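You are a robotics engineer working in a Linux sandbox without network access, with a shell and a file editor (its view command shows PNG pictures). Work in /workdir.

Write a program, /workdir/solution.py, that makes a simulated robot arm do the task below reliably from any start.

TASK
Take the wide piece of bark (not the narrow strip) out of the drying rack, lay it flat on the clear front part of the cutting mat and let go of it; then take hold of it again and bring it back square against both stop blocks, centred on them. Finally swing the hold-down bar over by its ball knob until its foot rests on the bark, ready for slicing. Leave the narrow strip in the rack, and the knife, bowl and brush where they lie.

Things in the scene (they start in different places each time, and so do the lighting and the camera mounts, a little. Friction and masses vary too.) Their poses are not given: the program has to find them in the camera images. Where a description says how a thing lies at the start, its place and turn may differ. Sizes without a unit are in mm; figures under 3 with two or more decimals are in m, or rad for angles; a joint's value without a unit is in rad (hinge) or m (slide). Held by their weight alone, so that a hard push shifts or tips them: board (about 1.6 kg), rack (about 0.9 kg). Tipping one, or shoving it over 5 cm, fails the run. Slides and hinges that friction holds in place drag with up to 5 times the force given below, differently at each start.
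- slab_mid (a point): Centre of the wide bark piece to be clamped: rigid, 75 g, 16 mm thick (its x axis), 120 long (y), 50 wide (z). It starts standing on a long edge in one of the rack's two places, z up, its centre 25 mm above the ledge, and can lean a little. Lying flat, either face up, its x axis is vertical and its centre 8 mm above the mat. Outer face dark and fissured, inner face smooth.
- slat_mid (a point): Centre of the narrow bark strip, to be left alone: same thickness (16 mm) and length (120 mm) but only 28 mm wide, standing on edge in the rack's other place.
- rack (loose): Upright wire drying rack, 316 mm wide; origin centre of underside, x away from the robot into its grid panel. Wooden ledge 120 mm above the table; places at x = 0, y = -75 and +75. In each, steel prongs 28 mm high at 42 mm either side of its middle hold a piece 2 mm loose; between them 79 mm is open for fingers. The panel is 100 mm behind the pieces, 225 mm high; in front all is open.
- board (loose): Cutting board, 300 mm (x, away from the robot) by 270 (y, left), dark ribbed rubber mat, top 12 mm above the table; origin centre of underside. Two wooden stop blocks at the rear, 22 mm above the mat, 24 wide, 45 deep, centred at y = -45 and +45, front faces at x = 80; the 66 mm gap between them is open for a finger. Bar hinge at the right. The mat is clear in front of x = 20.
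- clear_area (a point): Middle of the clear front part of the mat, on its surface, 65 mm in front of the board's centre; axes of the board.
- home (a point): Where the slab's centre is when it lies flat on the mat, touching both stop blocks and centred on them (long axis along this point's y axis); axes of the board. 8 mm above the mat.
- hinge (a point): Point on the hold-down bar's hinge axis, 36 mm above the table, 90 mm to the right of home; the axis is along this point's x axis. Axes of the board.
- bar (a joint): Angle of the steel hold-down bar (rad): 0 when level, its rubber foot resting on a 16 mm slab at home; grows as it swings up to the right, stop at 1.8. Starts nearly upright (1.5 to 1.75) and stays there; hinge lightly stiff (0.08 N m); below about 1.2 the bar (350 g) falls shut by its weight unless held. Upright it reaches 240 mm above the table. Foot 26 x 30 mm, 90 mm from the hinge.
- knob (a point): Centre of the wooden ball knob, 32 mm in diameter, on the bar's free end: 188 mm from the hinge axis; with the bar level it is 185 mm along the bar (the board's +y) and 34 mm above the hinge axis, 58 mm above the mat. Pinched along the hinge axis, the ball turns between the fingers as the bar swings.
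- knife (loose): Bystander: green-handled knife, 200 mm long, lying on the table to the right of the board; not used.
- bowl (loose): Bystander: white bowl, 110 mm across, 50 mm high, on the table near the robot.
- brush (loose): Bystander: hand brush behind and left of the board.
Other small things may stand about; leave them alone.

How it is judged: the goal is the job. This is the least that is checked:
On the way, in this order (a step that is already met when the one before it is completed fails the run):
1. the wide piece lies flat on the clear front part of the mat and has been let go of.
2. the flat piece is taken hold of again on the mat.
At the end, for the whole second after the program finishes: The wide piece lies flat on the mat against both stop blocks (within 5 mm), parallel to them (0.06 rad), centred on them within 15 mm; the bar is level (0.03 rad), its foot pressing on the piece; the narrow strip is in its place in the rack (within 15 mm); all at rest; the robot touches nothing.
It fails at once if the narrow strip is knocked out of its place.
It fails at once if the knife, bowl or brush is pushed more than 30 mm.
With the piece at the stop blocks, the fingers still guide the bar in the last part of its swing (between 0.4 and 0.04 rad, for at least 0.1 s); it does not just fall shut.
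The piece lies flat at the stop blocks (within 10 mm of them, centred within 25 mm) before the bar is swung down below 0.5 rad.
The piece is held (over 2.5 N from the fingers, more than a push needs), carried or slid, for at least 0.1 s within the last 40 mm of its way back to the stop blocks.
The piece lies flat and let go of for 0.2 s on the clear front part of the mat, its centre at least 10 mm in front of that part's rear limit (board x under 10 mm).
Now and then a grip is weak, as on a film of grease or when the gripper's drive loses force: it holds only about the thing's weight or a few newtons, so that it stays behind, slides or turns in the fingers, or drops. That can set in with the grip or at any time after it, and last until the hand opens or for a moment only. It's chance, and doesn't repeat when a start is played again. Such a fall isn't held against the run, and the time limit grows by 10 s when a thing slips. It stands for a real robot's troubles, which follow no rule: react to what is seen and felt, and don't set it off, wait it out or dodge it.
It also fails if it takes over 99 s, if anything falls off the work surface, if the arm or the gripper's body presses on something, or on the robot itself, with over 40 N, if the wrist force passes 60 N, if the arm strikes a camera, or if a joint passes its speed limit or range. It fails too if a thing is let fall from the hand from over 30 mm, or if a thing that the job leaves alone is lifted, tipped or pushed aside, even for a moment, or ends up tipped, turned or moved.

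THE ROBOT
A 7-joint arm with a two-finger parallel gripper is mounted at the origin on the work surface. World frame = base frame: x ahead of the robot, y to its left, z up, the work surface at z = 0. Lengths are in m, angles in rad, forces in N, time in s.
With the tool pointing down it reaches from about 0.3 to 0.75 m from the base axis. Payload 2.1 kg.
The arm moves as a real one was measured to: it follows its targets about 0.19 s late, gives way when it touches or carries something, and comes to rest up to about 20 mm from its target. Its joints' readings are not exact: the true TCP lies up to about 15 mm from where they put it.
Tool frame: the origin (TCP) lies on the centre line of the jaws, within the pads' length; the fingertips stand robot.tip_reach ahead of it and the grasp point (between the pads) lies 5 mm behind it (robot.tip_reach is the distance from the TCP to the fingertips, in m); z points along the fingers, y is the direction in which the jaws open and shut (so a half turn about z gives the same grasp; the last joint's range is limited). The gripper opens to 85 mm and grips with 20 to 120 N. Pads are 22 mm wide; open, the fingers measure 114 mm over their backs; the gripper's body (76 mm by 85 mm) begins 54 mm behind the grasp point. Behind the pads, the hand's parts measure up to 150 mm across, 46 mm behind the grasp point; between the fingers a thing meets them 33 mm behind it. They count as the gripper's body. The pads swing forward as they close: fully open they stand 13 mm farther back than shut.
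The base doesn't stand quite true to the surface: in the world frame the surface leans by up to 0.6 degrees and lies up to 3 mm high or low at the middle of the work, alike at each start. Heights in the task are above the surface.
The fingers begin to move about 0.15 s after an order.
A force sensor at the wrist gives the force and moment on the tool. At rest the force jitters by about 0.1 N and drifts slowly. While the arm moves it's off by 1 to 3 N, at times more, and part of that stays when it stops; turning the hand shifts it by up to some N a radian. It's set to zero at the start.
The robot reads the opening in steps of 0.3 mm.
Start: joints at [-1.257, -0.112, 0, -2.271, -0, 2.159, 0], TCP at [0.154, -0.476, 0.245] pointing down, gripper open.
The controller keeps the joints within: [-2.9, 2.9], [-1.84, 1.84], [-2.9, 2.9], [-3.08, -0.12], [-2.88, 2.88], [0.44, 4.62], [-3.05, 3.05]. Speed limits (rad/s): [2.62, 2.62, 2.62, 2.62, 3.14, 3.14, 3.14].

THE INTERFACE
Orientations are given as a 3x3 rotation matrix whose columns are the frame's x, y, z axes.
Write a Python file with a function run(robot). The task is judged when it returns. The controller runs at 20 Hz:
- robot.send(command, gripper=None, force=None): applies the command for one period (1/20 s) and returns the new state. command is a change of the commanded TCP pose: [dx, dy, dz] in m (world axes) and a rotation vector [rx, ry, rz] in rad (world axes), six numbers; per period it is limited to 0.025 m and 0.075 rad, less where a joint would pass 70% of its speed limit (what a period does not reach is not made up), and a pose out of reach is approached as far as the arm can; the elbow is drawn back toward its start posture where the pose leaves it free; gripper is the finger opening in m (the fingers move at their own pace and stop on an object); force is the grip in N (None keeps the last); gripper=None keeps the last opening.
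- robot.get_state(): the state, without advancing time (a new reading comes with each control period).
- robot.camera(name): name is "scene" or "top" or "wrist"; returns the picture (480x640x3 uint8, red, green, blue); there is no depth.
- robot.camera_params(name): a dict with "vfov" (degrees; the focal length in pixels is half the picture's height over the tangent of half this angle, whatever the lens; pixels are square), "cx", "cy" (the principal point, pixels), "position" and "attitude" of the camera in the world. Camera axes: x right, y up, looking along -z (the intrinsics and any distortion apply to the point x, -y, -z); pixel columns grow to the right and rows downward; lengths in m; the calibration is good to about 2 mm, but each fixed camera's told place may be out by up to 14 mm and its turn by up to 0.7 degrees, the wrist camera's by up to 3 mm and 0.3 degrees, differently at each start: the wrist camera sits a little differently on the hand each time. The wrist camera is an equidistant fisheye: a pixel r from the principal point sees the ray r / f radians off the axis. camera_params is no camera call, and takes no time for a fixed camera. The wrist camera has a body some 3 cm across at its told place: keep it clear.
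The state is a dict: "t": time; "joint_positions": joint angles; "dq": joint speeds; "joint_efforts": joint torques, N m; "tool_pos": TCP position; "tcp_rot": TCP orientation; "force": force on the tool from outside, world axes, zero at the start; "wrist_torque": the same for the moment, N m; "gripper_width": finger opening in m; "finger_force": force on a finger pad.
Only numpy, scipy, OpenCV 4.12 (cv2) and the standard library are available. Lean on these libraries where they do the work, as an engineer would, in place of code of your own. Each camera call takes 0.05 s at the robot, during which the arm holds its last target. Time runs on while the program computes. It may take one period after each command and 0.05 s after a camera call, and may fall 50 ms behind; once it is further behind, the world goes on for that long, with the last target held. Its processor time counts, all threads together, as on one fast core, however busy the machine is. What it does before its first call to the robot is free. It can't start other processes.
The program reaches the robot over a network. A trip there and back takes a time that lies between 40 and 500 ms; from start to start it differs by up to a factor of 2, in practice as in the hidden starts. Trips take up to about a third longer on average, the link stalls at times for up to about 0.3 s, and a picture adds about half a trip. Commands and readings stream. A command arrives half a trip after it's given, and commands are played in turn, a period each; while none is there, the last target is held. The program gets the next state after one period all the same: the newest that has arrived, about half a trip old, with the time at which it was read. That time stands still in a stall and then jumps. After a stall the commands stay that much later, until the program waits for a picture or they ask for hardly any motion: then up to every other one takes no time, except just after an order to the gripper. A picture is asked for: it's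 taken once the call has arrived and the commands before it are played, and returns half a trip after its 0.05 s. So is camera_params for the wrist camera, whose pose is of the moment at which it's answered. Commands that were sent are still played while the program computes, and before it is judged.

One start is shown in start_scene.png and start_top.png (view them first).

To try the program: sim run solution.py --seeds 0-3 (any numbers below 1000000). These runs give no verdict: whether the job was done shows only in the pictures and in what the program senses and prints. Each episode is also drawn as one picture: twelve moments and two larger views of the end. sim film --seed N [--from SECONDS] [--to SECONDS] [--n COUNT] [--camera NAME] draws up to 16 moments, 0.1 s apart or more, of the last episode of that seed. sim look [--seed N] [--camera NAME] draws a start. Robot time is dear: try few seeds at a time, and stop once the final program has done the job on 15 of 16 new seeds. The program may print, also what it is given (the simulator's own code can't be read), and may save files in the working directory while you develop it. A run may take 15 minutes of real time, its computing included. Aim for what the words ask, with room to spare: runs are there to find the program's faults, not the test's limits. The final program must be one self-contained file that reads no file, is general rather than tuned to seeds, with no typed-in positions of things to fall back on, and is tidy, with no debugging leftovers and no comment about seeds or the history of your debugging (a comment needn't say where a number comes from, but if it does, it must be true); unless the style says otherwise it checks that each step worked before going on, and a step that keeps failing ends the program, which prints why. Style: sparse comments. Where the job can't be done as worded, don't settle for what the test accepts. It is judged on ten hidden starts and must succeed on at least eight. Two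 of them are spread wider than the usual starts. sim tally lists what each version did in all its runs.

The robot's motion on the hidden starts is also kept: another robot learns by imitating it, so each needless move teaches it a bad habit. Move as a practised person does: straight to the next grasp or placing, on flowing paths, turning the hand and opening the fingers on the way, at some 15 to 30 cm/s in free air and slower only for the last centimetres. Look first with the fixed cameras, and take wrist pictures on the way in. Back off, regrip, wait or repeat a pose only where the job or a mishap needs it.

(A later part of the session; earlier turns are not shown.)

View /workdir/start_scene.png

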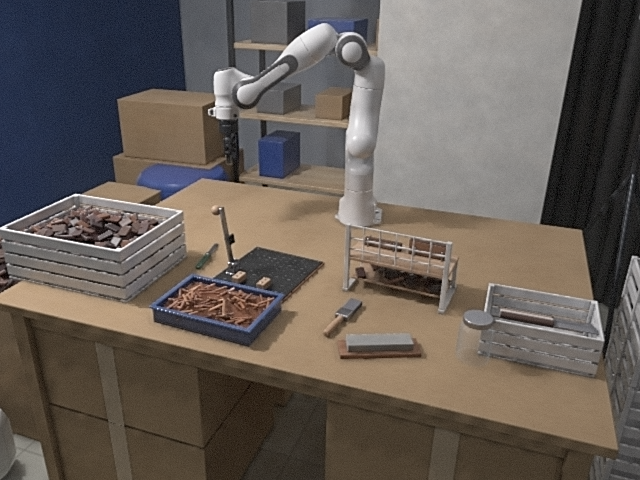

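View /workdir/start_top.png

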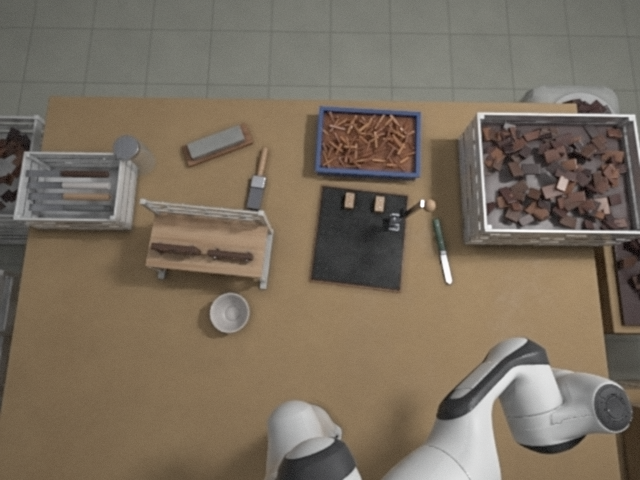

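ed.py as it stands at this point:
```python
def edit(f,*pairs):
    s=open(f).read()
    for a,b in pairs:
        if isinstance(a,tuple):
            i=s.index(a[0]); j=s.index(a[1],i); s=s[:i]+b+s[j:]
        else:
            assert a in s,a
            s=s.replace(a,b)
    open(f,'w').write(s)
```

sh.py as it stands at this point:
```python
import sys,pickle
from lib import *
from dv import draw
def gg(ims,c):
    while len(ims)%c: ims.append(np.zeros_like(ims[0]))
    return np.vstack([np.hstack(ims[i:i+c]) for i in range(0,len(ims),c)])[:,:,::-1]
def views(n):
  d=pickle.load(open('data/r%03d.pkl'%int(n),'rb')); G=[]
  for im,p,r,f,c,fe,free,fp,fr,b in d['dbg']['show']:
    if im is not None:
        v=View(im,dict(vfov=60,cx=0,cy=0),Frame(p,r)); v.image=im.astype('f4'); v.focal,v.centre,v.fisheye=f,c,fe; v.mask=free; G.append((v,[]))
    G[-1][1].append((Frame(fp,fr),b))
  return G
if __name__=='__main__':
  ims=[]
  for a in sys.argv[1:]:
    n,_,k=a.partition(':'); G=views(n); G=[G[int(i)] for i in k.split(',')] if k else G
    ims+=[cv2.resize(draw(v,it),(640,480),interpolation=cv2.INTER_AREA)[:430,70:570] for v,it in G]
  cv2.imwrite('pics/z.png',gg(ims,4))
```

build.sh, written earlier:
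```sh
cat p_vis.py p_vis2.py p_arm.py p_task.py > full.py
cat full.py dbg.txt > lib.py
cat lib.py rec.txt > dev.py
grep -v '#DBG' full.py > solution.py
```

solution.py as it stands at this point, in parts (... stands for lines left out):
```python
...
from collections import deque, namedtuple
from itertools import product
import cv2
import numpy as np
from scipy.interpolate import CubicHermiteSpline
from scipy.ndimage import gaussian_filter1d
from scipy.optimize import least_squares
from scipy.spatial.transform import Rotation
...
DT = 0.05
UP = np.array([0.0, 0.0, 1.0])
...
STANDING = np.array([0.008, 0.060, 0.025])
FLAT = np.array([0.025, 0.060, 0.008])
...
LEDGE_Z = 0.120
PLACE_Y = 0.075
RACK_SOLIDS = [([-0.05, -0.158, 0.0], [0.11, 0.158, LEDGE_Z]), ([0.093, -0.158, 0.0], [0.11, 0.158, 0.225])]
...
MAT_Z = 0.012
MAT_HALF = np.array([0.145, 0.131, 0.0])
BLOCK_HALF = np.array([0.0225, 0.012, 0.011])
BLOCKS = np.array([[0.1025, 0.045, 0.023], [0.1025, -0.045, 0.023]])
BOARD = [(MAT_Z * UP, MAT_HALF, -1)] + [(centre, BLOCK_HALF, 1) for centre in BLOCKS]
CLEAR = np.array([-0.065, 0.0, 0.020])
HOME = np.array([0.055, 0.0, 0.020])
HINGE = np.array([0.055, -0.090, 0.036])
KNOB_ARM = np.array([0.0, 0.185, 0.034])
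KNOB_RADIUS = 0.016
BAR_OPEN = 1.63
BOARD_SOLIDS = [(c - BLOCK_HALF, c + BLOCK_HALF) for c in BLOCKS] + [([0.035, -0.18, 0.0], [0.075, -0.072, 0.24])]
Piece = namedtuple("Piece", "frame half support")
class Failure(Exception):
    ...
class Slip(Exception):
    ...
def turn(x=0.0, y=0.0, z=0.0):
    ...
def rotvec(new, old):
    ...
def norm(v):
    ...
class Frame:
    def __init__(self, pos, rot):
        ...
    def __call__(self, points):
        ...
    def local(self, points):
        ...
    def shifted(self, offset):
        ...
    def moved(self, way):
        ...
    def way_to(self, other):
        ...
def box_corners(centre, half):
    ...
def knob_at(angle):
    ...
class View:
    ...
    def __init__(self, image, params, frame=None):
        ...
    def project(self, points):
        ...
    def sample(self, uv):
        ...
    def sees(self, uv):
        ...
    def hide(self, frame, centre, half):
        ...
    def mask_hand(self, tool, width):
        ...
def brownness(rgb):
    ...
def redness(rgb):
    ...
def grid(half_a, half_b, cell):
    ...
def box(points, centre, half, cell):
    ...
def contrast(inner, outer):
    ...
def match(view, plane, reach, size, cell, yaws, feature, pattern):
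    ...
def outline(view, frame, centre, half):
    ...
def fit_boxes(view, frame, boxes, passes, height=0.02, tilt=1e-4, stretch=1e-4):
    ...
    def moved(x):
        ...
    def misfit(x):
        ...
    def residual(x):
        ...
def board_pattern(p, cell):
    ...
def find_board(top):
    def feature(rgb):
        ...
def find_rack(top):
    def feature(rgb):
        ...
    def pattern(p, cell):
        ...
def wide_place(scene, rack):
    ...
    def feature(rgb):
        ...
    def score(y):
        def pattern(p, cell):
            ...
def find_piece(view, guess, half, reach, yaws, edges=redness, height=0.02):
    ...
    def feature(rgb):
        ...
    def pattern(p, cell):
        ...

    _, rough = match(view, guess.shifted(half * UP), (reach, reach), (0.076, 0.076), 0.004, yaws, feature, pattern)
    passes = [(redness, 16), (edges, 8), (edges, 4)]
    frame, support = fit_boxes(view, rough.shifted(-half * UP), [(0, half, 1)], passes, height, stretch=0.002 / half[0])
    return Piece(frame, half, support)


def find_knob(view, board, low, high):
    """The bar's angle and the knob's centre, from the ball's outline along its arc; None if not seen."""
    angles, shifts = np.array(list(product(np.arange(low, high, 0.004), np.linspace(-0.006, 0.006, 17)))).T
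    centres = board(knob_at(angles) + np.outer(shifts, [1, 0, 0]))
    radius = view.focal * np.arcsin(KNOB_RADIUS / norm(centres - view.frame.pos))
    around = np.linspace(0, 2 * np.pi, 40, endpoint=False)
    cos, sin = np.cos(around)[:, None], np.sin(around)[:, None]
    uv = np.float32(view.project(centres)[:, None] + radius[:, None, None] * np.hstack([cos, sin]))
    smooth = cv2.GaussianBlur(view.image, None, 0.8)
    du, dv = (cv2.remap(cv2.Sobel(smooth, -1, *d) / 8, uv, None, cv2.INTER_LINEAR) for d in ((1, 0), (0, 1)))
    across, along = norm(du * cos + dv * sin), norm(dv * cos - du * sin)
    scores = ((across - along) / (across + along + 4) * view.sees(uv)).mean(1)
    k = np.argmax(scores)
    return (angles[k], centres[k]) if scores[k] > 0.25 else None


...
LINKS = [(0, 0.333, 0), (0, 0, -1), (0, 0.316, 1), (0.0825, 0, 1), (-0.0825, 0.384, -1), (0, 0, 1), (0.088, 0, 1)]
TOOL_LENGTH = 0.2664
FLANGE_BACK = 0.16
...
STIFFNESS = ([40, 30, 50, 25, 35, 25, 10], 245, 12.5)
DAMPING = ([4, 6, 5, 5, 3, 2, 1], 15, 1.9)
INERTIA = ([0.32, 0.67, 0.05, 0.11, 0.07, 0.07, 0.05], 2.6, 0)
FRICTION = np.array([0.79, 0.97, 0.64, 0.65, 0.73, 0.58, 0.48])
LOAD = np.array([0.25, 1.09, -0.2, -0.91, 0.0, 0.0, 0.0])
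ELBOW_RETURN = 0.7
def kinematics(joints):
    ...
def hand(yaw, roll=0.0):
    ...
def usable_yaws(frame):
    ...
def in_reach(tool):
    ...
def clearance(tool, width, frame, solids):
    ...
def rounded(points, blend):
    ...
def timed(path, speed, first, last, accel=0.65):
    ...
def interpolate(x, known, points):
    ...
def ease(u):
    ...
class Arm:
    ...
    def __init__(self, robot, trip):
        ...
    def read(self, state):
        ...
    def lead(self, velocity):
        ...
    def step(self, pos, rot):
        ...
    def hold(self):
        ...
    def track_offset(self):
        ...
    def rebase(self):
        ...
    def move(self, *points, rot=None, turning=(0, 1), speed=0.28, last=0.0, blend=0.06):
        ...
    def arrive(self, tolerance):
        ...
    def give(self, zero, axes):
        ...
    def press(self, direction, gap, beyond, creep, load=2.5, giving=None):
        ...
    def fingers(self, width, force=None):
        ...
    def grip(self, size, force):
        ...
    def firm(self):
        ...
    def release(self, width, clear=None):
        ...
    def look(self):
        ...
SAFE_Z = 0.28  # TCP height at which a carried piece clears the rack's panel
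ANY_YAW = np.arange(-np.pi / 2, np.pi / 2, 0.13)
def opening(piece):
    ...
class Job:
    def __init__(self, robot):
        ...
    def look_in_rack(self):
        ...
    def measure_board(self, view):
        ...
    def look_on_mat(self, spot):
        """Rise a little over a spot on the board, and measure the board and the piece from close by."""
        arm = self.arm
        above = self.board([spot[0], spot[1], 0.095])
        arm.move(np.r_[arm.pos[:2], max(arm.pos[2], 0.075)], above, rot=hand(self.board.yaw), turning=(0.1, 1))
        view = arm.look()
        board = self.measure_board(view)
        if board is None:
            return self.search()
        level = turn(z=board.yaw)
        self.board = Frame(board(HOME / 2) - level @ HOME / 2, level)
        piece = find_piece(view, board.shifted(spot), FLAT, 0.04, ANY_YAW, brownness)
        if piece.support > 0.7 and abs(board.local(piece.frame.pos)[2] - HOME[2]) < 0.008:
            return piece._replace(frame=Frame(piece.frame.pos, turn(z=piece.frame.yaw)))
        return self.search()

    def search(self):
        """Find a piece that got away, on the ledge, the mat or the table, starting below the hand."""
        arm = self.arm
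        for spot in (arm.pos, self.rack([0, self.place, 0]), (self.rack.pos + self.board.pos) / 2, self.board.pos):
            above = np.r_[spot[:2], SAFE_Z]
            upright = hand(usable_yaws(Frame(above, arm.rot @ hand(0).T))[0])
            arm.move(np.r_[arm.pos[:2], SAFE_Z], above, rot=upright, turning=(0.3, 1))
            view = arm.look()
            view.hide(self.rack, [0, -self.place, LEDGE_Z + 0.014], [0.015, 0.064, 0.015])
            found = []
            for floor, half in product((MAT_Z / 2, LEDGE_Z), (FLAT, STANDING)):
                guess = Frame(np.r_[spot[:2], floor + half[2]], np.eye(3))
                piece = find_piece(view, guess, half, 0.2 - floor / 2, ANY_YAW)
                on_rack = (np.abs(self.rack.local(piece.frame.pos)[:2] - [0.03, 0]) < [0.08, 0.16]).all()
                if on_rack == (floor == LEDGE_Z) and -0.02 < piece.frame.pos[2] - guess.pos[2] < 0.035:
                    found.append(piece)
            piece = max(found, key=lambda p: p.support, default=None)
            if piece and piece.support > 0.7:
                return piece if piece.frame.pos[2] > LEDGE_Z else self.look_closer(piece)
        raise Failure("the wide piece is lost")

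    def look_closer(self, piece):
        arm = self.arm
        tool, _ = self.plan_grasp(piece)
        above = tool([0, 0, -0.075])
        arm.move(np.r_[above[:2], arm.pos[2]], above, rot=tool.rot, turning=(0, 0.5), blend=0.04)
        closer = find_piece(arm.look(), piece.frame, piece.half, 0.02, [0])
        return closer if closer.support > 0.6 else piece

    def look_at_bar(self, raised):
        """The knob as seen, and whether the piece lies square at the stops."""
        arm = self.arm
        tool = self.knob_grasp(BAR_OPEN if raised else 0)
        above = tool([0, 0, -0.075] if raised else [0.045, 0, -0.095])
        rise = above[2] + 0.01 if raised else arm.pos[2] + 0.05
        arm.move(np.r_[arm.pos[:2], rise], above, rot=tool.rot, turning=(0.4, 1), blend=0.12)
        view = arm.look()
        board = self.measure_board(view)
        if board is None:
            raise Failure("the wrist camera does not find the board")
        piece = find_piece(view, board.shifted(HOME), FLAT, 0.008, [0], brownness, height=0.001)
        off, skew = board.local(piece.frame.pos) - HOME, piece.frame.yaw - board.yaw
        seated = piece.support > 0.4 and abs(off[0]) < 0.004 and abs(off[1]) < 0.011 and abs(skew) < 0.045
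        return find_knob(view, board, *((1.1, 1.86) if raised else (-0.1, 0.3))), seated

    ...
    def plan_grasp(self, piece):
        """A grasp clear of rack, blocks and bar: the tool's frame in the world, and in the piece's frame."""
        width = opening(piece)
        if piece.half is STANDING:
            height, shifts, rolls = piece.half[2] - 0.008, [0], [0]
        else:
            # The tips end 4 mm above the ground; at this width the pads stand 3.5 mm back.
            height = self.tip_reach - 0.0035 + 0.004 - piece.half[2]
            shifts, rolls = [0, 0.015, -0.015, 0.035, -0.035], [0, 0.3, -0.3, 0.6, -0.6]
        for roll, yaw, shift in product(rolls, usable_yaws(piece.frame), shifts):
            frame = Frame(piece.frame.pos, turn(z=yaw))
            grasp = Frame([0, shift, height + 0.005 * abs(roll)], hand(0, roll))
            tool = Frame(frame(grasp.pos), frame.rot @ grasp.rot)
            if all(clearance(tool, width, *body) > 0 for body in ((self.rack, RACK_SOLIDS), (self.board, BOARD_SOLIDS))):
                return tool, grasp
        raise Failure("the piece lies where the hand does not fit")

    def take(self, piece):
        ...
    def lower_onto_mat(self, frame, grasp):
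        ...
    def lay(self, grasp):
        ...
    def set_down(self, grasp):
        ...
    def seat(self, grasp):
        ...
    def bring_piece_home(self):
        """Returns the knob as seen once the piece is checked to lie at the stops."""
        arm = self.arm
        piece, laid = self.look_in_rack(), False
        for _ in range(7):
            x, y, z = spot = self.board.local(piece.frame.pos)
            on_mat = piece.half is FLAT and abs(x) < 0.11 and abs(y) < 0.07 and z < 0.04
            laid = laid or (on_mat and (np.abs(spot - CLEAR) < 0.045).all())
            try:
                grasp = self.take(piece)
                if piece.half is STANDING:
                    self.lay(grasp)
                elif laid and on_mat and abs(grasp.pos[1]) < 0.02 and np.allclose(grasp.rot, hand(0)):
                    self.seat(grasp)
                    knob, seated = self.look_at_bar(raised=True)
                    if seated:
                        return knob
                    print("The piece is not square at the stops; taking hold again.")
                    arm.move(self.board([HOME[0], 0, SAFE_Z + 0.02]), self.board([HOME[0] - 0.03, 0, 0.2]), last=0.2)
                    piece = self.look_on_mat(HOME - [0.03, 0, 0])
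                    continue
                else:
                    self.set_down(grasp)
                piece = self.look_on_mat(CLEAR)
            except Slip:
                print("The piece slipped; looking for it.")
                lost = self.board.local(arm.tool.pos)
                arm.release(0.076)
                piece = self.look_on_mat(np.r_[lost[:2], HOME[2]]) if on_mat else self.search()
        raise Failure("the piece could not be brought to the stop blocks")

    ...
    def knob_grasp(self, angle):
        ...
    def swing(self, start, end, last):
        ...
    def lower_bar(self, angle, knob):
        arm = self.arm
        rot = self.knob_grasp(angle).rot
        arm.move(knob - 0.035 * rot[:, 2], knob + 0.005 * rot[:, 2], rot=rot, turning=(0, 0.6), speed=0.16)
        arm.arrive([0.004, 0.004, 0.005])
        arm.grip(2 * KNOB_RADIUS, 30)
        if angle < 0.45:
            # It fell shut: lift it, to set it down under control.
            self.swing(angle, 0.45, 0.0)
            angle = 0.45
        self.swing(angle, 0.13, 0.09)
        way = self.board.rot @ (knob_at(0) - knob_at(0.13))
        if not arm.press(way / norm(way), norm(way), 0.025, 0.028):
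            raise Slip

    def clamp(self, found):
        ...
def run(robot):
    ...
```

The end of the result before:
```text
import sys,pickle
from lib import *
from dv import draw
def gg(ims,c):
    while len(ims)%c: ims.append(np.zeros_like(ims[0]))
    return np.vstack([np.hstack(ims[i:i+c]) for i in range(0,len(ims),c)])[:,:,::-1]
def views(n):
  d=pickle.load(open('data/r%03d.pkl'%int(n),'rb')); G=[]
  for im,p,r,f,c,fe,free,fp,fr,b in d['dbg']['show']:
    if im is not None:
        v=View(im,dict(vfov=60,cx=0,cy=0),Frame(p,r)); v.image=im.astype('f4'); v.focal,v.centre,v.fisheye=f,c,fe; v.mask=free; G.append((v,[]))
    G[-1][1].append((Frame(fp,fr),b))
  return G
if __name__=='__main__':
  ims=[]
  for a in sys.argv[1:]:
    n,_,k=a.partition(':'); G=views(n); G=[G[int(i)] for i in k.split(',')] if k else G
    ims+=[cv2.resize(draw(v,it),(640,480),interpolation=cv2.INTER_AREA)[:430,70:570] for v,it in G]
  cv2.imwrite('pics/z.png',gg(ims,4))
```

```bash
cd /workdir && cat > t9.py <<'E'
import pickle,glob,time
from lib import *
import lib
lib.log=lambda *a:None; lib.show=lambda *a:None
for n in range(6,16):
  try: d=pickle.load(open('data/r%03d.pkl'%n,'rb'))
  except Exception as e: continue
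  v=None
  for im,p,r,f,c,fe,free,fp,fr,b in d['dbg']['show']:
    if im is not None:
        v=View(im,dict(vfov=60,cx=0,cy=0),Frame(p,r)); v.image=im.astype('f4'); v.focal,v.centre,v.fisheye=f,c,fe; v.free=free
    if len(b)==3: board=Frame(fp,fr)
    if len(b)==1 and b[0][1][2]==0:
        out=[]
        lib.log=lambda *a:out.append(a)
        t=time.process_time(); k=find_knob(v,board,-0.1,1.86); t=time.process_time()-t
        print(n,np.round(out[0][1],3),np.round(out[0][4:],2),np.round(1000*(out[0][3]-fp)),round(t,3))
E
python3 t9.py
```

```text
6 1.54 [0.52 0.23] [ 0. -0. -0.] 0.082
6 1.54 [0.5  0.22] [-1.  0.  0.] 0.065
6 0.048 [0.72 0.27] [ 0.  0. -0.] 0.072
7 1.532 [0.57 0.22] [ 0. -0. -0.] 0.082
7 0.004 [0.76 0.53] [ 0.  0. -0.] 0.058
8 1.52 [0.68 0.32] [-0.  0.  0.] 0.054
8 -0.004 [0.82 0.48] [ 0.  0. -0.] 0.054
9 1.728 [0.52 0.24] [-0.  0.  0.] 0.05
9 -0.004 [0.77 0.52] [ 0.  0. -0.] 0.055
10 1.652 [0.39 0.28] [0. 0. 0.] 0.052
10 -0.008 [0.8  0.55] [ 0.  0. -0.] 0.053
11 1.512 [0.61 0.25] [-0. -0. -0.] 0.047
11 0.012 [0.8  0.58] [0. 0. 0.] 0.052
13 1.572 [0.57 0.24] [ 0. -0. -0.] 0.048
13 0.0 [0.77 0.54] [0. 0. 0.] 0.051
14 1.704 [0.47 0.21] [ 0. -0. -0.] 0.047
14 1.024 [0.57 0.24] [ -7.  56. -14.] 0.045
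14 0.424 [0.17 0.17] [ -7. -24.  54.] 0.048
14 1.024 [0.59 0.28] [-11.  59. -14.] 0.044
14 0.404 [0.19 0.16] [  1. -21.  50.] 0.048
14 1.024 [0.6  0.29] [ -8.  60. -14.] 0.046
15 1.528 [0.45 0.26] [ 0. -0. -0.] 0.049
15 1.436 [0.55 0.28] [ 0. -0.  0.] 0.046
15 0.008 [0.78 0.5 ] [0. 0. 0.] 0.051
```

```bash
cd /workdir && cat > e2.py <<'E'
from ed import edit
edit('p_vis2.py',("def find_knob(view, board, low, high):","def find_knob(view, board):"),("np.arange(low, high, 0.004)","np.arange(-0.1, 1.86, 0.004)"))
s=open('p_task.py').read()
a=s.index('    def look_at_bar'); b=s.index('        view = arm.look()',a)
s=s[:a]+'''    def look_at_bar(self, angle):
        """From above the knob's place at this angle: the knob as seen, and whether the piece is seated."""
        arm = self.arm
        tool, shut = self.knob_grasp(angle), 1 - angle / BAR_OPEN
        above = tool([0.045 * shut, 0, -0.075 - 0.02 * shut])
        rise = max(above[2] + 0.01 - 0.06 * shut, arm.pos[2])
        arm.move(np.r_[arm.pos[:2], rise], above, rot=tool.rot, turning=(0.4, 1), blend=0.12)
'''+s[b:]
s=s.replace('''        return find_knob(view, board, *((1.1, 1.86) if raised else (-0.1, 0.3))), seated
''','''        knob = find_knob(view, board)
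        if knob:
            return knob, seated
        if angle < BAR_OPEN:
            return self.look_at_bar(BAR_OPEN)
        raise Failure("the wrist camera does not find the knob")
''').replace("self.look_at_bar(raised=True)","self.look_at_bar(BAR_OPEN)")
s=s.replace('''        if angle < 0.45:
            # It fell shut: lift it, to set it down under control.
            self.swing(angle, 0.45, 0.0)
            angle = 0.45
''','''        if angle < 0.3:
            # It fell shut: lift it, to set it down under control.
            self.swing(angle, 0.42, 0.0)
            angle = 0.42
''')
a=s.index('    def clamp'); b=s.index('def run(')
s=s[:a]+'''    def clamp(self, knob):
        arm = self.arm
        for _ in range(5):
            try:
                self.lower_bar(*knob)
                angle, guided, level = 0.0, True, 0.06
            except Slip:
                print("The knob slipped; looking for it.")
                _, y, z = self.board.local(arm.tool.pos) - HINGE
                reached = np.arctan2(z, y) - np.arctan2(KNOB_ARM[2], KNOB_ARM[1])
                angle, guided, level = min(reached + 0.25, BAR_OPEN), reached < 0.15 and knob[0] > 0.3, 0.02
            arm.release(0.068)
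            knob, seated = self.look_at_bar(angle)
            if guided and knob[0] < level:
                if not seated:
                    raise Failure("the bar is down, but the piece is no longer square at the stops")
                return
        raise Failure("the bar could not be swung down")


'''+s[b:]
s=s.replace('''        for roll, yaw, shift in product(rolls''','''        obstacles = [(self.rack, RACK_SOLIDS), (self.board, BOARD_SOLIDS)]
        for roll, yaw, shift in product(rolls''').replace("for body in ((self.rack, RACK_SOLIDS), (self.board, BOARD_SOLIDS))):","for obstacle in obstacles):").replace("width, *body)","width, *obstacle)")
open('p_task.py','w').write(s)
E
python3 e2.py; sh build.sh; awk 'length>120{print FILENAME": "FNR": "length}' solution.py
inj(){ (cat dev.py inj.txt; echo "INJ=$2") > inj$1.py; sim run inj$1.py --seeds $1 | grep -v ' look '; }
inj 36 "[(3,42)]"; inj 34 "[(3,38)]"
```

```text
seed 36: ran (36.0 s, 0.4 s of it while the program computed)
  peaks (forces smoothed over 0.04 s; joint_speed as a share of its limit): {'wrist_N': 15.74, 'joint_speed': 0.35}
  printed:
    0.00 side 0.2522 0.3965
    0.00 board [ 0.4006 -0.2567  0.    ] -0.0412 rack [ 0.545  0.225 -0.   ] -0.4 0.075 trip 0.1333
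    4.31 piece 0.008 redness 0.145 [0.6039 0.2942 0.141 ] -0.4213 1.0 0.7561
    6.83 grip 0.0153 41.4059 [-0.4373  0.3305  0.2598] [ 0.0013 -0.0017 -0.0012]
    11.58 touch [ 0.0006 -0.0014 -0.0028] [-1.0015 -0.321   4.4666] [-1.6323 -0.176   0.2431]
    13.88 board [ 0.4091 -0.2578  0.0021] [-0.0194 -0.0089 -0.0203] 0.8969
    13.88 piece 0.025 brownness 0.0215 [ 0.3704 -0.2495  0.0188] -0.046 0.9875 0.828
    13.88 rel [-0.0387  0.0072  0.0172] [-0.0388  0.0073  0.0165]
    15.82 grip 0.0491 32.1396 [-0.5495 -0.7426  0.7124] [-0.0013 -0.0015  0.0025]
    17.07 stops True [ 0.0542 -0.0017  0.0274] [-3.3796 -0.825   0.1195] [-1.127  -0.3185 -0.184 ] 0.0009
    17.68 down [ 0.0542 -0.0018  0.027 ] [-4.1756  1.6343  4.2602] [-2.2593 -0.3165 -0.3944]
    20.21 board [ 0.4029 -0.2662  0.0001] [-0.0255  0.0043 -0.0323] 0.9752
    20.21 piece 0.025 brownness 0.0199 [ 0.458  -0.2672  0.0193] -0.0471 0.871 0.7762
    20.21 rel [ 0.      0.0003 -0.0005] -0.0147
    20.21 knob 1.672 -0.0007 [ 0.4535 -0.4048  0.2201] 0.5332 0.2311
    22.18 grip 0.0301 29.5129 [0.1844 0.3294 1.3605] [-0.0013 -0.0003  0.    ]
    INJECT [ 0.4599 -0.2648  0.2017]
    The knob slipped; looking for it.
    25.92 board [ 0.4075 -0.266   0.0023] [-0.0271  0.0031 -0.0282] 0.9922
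    25.92 piece 0.025 brownness 0.0222 [ 0.462  -0.2654  0.022 ] -0.0411 0.7344 0.4088
    25.92 rel [-0.0006  0.0015 -0.0001] -0.0128
    25.92 knob -0.048 -0.0007 [ 0.4646 -0.1695  0.0606] 0.7285 0.696
    29.46 grip 0.0304 29.2306 [-1.2512  1.2091  5.7393] [0.001  0.0015 0.0002]
    32.20 shut [ 0.0005 -0.0031 -0.0156] [-4.4442 -2.2422  8.7928] [ 0.1395 -2.0449 -0.4086] [ 0.0032 -0.0072  0.0078 -0.0048  0.0027  0.0018]
    34.05 board [ 0.4099 -0.2623  0.0034] [-0.0325 -0.0037 -0.0236] 0.9633
    34.05 piece 0.025 brownness 0.0236 [ 0.4641 -0.2628  0.0218] -0.03 0.6575 0.3938
    34.05 rel [-0.0007  0.0002 -0.0018] -0.0065
    34.05 knob 0.0 -0.0015 [ 0.4655 -0.1663  0.0705] 0.7437 0.4955
    Done: the piece lies at the stops under the bar.
    saved data/r016.pkl
seed 36 drawn, picture: /workdir/pics/film_57_36.png
1 run
seed 34: ran (34.84 s, 0.4 s of it while the program computed)
  peaks (forces smoothed over 0.04 s; joint_speed as a share of its limit): {'wrist_N': 13.59, 'joint_speed': 0.51}
  printed:
    0.00 side 0.4985 0.2745
    0.00 board [ 0.599  -0.1628  0.    ] 0.0369 rack [0.41  0.365 0.   ] 0.2 -0.075 trip 0.1333
    4.26 piece 0.008 redness 0.145 [0.4478 0.3012 0.1397] 0.203 0.9667 0.7475
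    6.62 grip 0.0153 39.0482 [ 0.0412 -0.2114  0.1067] [ 0.0005  0.001  -0.0005]
    10.68 touch [-0.0013  0.0001 -0.0007] [-1.7299 -0.0341  4.6746] [-2.1298  0.4564  0.3365]
    12.78 board [ 0.6052 -0.1629  0.0061] [-0.0245 -0.0105  0.053 ] 0.875
    12.78 piece 0.025 brownness 0.0254 [ 0.559  -0.1492  0.0224] 0.0451 0.8875 0.8626
    12.78 rel [-0.0452  0.0157  0.0172] [-0.0453  0.0158  0.0161]
    14.61 grip 0.0491 32.3665 [0.1638 0.0723 2.4765] [ 0.0001 -0.0006  0.0015]
    16.49 stops True [0.0551 0.0019 0.0278] [-3.2875  0.3014 -0.4181] [-2.6249  0.1578 -0.6054] 0.001
    17.27 down [0.0553 0.0017 0.0261] [-7.5623  1.0103  4.8674] [-1.1956  0.6068 -1.2231]
    20.20 board [ 0.602  -0.173  -0.0002] [-0.0382  0.002   0.0366] 0.9669
    20.20 piece 0.025 brownness 0.0196 [ 0.6565 -0.1674  0.019 ] 0.0233 0.8387 0.7483
    20.20 rel [-0.0004  0.0029 -0.0005] -0.0132
    20.20 knob 1.628 -0.0037 [ 0.6585 -0.2971  0.2233] 0.6073 0.2355
    22.42 grip 0.0301 29.3915 [-0.0335 -1.5331  3.7431] [-0.0008  0.0014  0.0017]
    INJECT [ 0.6571 -0.1754  0.2089]
    The knob slipped; looking for it.
    25.65 board [ 0.6041 -0.1711  0.0038] [-0.0297 -0.0103  0.0336] 0.9925
    25.65 piece 0.025 brownness 0.0244 [ 0.6586 -0.1648  0.0241] 0.0245 0.6825 0.4182
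    25.65 rel [-0.0001  0.0039 -0.0002] -0.0092
    25.65 knob -0.032 -0.0007 [ 0.6544 -0.0715  0.0655] 0.7603 0.7386
    28.72 grip 0.0301 29.2623 [-2.2017 -0.3421  4.5377] [ 0.0003  0.002  -0.0004]
    31.31 shut [-0.0001 -0.0059 -0.0151] [-2.1392 -4.2137  5.9043] [ 1.123 -4.008 -1.189] [ 0.0033 -0.0091  0.0033 -0.0048  0.0021  0.0022]
    32.98 board [ 0.6049 -0.1666  0.0077] [-0.0656 -0.0103  0.0473] 0.9626
    32.98 piece 0.025 brownness 0.0281 [ 0.659  -0.1597  0.0262] 0.0422 0.5915 0.3785
    32.98 rel [-0.0005  0.0032 -0.0017] -0.0054
    32.98 knob 0.044 -0.0023 [ 0.6523 -0.066   0.0799] 0.7483 0.4005
    Done: the piece lies at the stops under the bar.
    saved data/r017.pkl
seed 34 drawn, picture: /workdir/pics/film_58_34.png
1 run
```

View /workdir/pics/film_58_34.png

```bash
cd /workdir && python3 sh.py 17:1,2,3,4; cat tr.py; python3 tr.py 17 14.6 18 2
```

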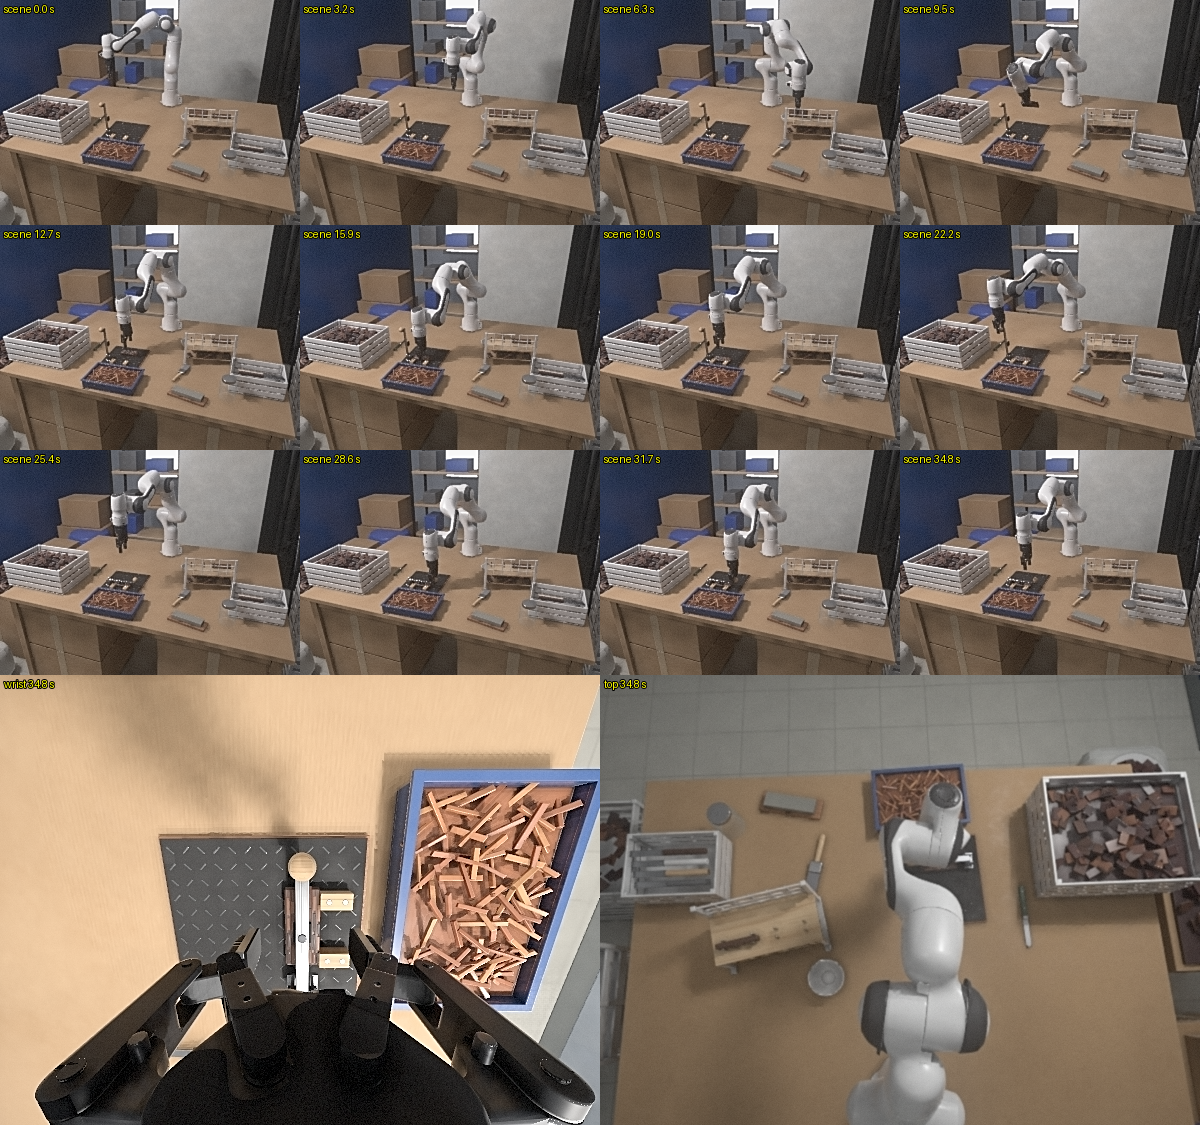

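```text
import sys,pickle
from lib import *
np.set_printoptions(precision=1)
d=pickle.load(open('data/r%03d.pkl'%int(sys.argv[1]),'rb')); a,b,k=map(float,sys.argv[2:5])
for s,p,R,o,t in d['dbg']['trace'][::int(k)]:
    if a<=s['t']<=b: print('%.2f'%s['t'],p*1e3,'e',(s['tool_pos']-p)*1e3,rotvec(s['tcp_rot'],R)*57.3,'o',o[:3]*1e3,int(t),'F',s['force'],'%.1f %.1f'%(s['gripper_width']*1e3,s['finger_force']))
14.61 [ 559.  -149.2   28.9] e [-0.6  0.1  1.5] [ 0.1 -0.1  0.1] o [ 0.6 -0.2  1. ] 0 F [ 0.5 -0.3 -0.5] 49.1 32.4
14.70 [ 559.5 -149.1   33.1] e [-1.3 -0.2 -3. ] [ 0.  -0.1  0.2] o [-0.  -0.1  2.5] 1 F [-0.   0.7  0.6] 49.1 32.5
14.77 [ 564.8 -149.9   36. ] e [-6.6  0.5 -5.9] [-0.  -0.   0.1] o [-0.1 -0.2  2.4] 1 F [0.2 1.2 0.9] 49.1 32.6
14.90 [ 576.4 -152.3   37.2] e [-18.1   2.9  -7. ] [-0.  -0.1  0. ] o [-0.1 -0.2  2.4] 1 F [-0.4  1.   0.2] 49.1 32.5
15.00 [ 592.  -155.6   37.4] e [-32.6   5.9  -6.5] [-0.1 -0.1 -0. ] o [ 0.  -0.3  2.4] 1 F [-0.2  0.4 -1.9] 49.1 32.4
15.10 [ 607.7 -158.6   37.3] e [-43.4   7.6  -3.9] [-0.2 -0.2 -0. ] o [ 0.1 -0.5  2.2] 1 F [-2.   0.2 -1.2] 49.1 32.4
15.20 [ 623.7 -160.7   37. ] e [-48.2   6.9  -1.8] [-0.2 -0.2  0.1] o [ 0.  -0.6  2. ] 1 F [-1.   0.7 -1.3] 49.1 32.4
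15.21 [ 638.5 -160.7   36.1] e [-61.8   6.6  -0.9] [-0.2 -0.2  0.1] o [ 0.1 -0.7  2. ] 1 F [-1.4  0.6 -1.7] 49.1 32.4
15.21 [ 648.  -160.2   35.4] e [-71.3   6.1  -0.2] [-0.2 -0.2  0.1] o [ 0.1 -0.7  2. ] 1 F [-1.4  0.6 -1.7] 49.1 32.4
15.48 [ 654.8 -159.8   35.4] e [-37.6  -2.7  -1.7] [-0.2 -0.2  0.2] o [-0.1 -1.   1.6] 1 F [ 1.8 -0.3 -0.6] 49.1 32.4
15.59 [ 657.8 -159.7   35.4] e [-33.3  -4.2  -4.2] [-0.2 -0.1  0.2] o [-0.1 -1.7  0.8] 1 F [-12.9   3.4  30.2] 49.1 36.4
15.70 [ 659.6 -159.6   35.4] e [-30.4  -4.7  -2.6] [-0.2  0.1  0.2] o [ 0.1 -2.2  0.2] 1 F [-0.9  0.1 -0.5] 49.1 32.4
15.81 [ 661.4 -159.5   35.4] e [-22.7  -3.9  -2. ] [-0.2  0.1  0.2] o [ 0.  -2.5  0.1] 1 F [ 0.3 -0.4 -0.9] 49.1 32.4
15.90 [ 663.2 -159.4   35.4] e [-16.8  -2.2  -2. ] [-0.2  0.1  0.3] o [ 0.1 -2.6  0. ] 1 F [-0.7  0.6 -0.9] 49.1 32.4
16.01 [ 665.  -159.3   35.4] e [-11.   -0.4  -2. ] [-0.3  0.   0.3] o [ 0.1 -2.3 -0.1] 1 F [ 0.9  0.2 -1.1] 49.1 32.4
16.09 [ 666.8 -159.2   35.4] e [-9.6  0.6 -2. ] [-0.3  0.   0.3] o [ 0.1 -2.  -0.4] 1 F [-0.2  0.5 -1. ] 49.1 32.4
16.18 [ 668.6 -159.1   35.4] e [-9.4  1.1 -1.7] [-0.3  0.   0.3] o [ 0.  -1.7 -0.7] 1 F [-0.3  0.2 -0.7] 49.1 32.4
16.31 [ 670.4 -159.    35.4] e [-10.5   1.3  -1.5] [-0.3  0.3  0.1] o [ 0.  -1.5 -0.9] 1 F [-2.2 -0.  -0.8] 49.1 32.4
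16.39 [ 672.2 -158.9   35.4] e [-12.2   1.2  -1.4] [-0.2  0.5  0. ] o [ 0.1 -1.3 -1. ] 1 F [-2.8  0.2 -0.3] 49.1 32.4
16.49 [ 674.  -158.8   35.4] e [-14.    1.1  -1.3] [-0.2  0.7 -0.1] o [-0.3 -1.1 -1. ] 1 F [-3.5  0.3 -0.4] 49.1 32.4
16.61 [ 660.  -157.8   31.6] e [ 0.  -0.   2.6] [-0.2  0.9 -0.1] o [-8.4  0.2 -2.4] 0 F [-4.7  0.1  0.2] 49.1 32.5
16.71 [ 660.  -157.8   29.1] e [ 0.1 -0.1  5.2] [-0.1  1.2 -0.1] o [-8.3  0.2 -2.4] 0 F [-5.4  0.2 -0.2] 49.1 32.4
16.81 [ 660.  -157.8   26.6] e [ 0.1 -0.1  7.6] [-0.1  1.4 -0.1] o [-8.1  0.2 -2.4] 0 F [-6.2  0.2  0.3] 49.1 32.5
16.88 [ 660.  -157.8   24.1] e [ 0.1 -0.1 10.1] [-0.1  1.6 -0.1] o [-7.8  0.3 -2.4] 0 F [-6.9  0.1  0.4] 49.1 32.5
16.98 [ 660.  -157.8   21.6] e [ 0.1 -0.2 12.5] [-0.   1.7 -0.1] o [-7.3  0.3 -2.4] 0 F [-6.1 -0.3  0.5] 49.1 32.4
17.09 [ 660.  -157.8   19.1] e [ 0.  -0.2 14.2] [-0.   1.7 -0.1] o [-6.8  0.3 -2.4] 0 F [-5.3  0.4  0.4] 49.1 32.4
17.09 [ 660.  -157.8   16.6] e [ 0.  -0.2 16.7] [-0.   1.7 -0.1] o [-6.7  0.3 -2.4] 0 F [-5.3  0.4  0.4] 49.1 32.4
17.27 [ 660.  -157.8   14.1] e [ 0.2 -0.2 18.3] [-0.1  1.7 -0.1] o [-6.6  0.3 -2.4] 0 F [-7.6  1.   5. ] 49.1 32.9
17.40 [ 660.2 -158.    32.4] e [-0. -0. -0.] [-0.1  1.7 -0.1] o [-6.4  0.1  7.8] 0 F [-7.9  1.3  5.9] 49.1 33.0
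17.40 [ 660.2 -158.    32.4] e [-0. -0. -0.] [-0.1  1.7 -0.1] o [-6.4  0.1  7.8] 0 F [-7.9  1.3  5.9] 49.1 33.0
17.60 [ 660.2 -158.    32.4] e [-0.1 -0.  -0.1] [-0.1  1.7 -0.1] o [-6.4  0.1  7.8] 0 F [-8.4  2.2  8.4] 49.1 33.3
17.70 [ 660.2 -158.    32.4] e [-0.1 -0.  -0.2] [-0.1  1.7 -0.1] o [-6.4  0.1  7.8] 0 F [-8.9  1.9  9.8] 49.1 33.5
17.77 [ 660.2 -158.    32.4] e [-0.  -0.  -0.1] [-0.1  1.7 -0.1] o [-6.4  0.1  7.8] 0 F [-8.7  2.   8.7] 49.1 33.3
17.89 [ 660.2 -158.    32.4] e [ 3.3 -0.9 -1.1] [-0.2  1.  -0.1] o [-6.4  0.1  7.8] 0 F [-0.3  0.6  0.1] 60.0 0.0
17.99 [ 660.2 -158.    36. ] e [ 5.8 -1.6 -7.6] [-0.4  0.4 -0.1] o [-5.2 -0.2  7.1] 1 F [-0.1  0.  -0.7] 68.1 0.0
```

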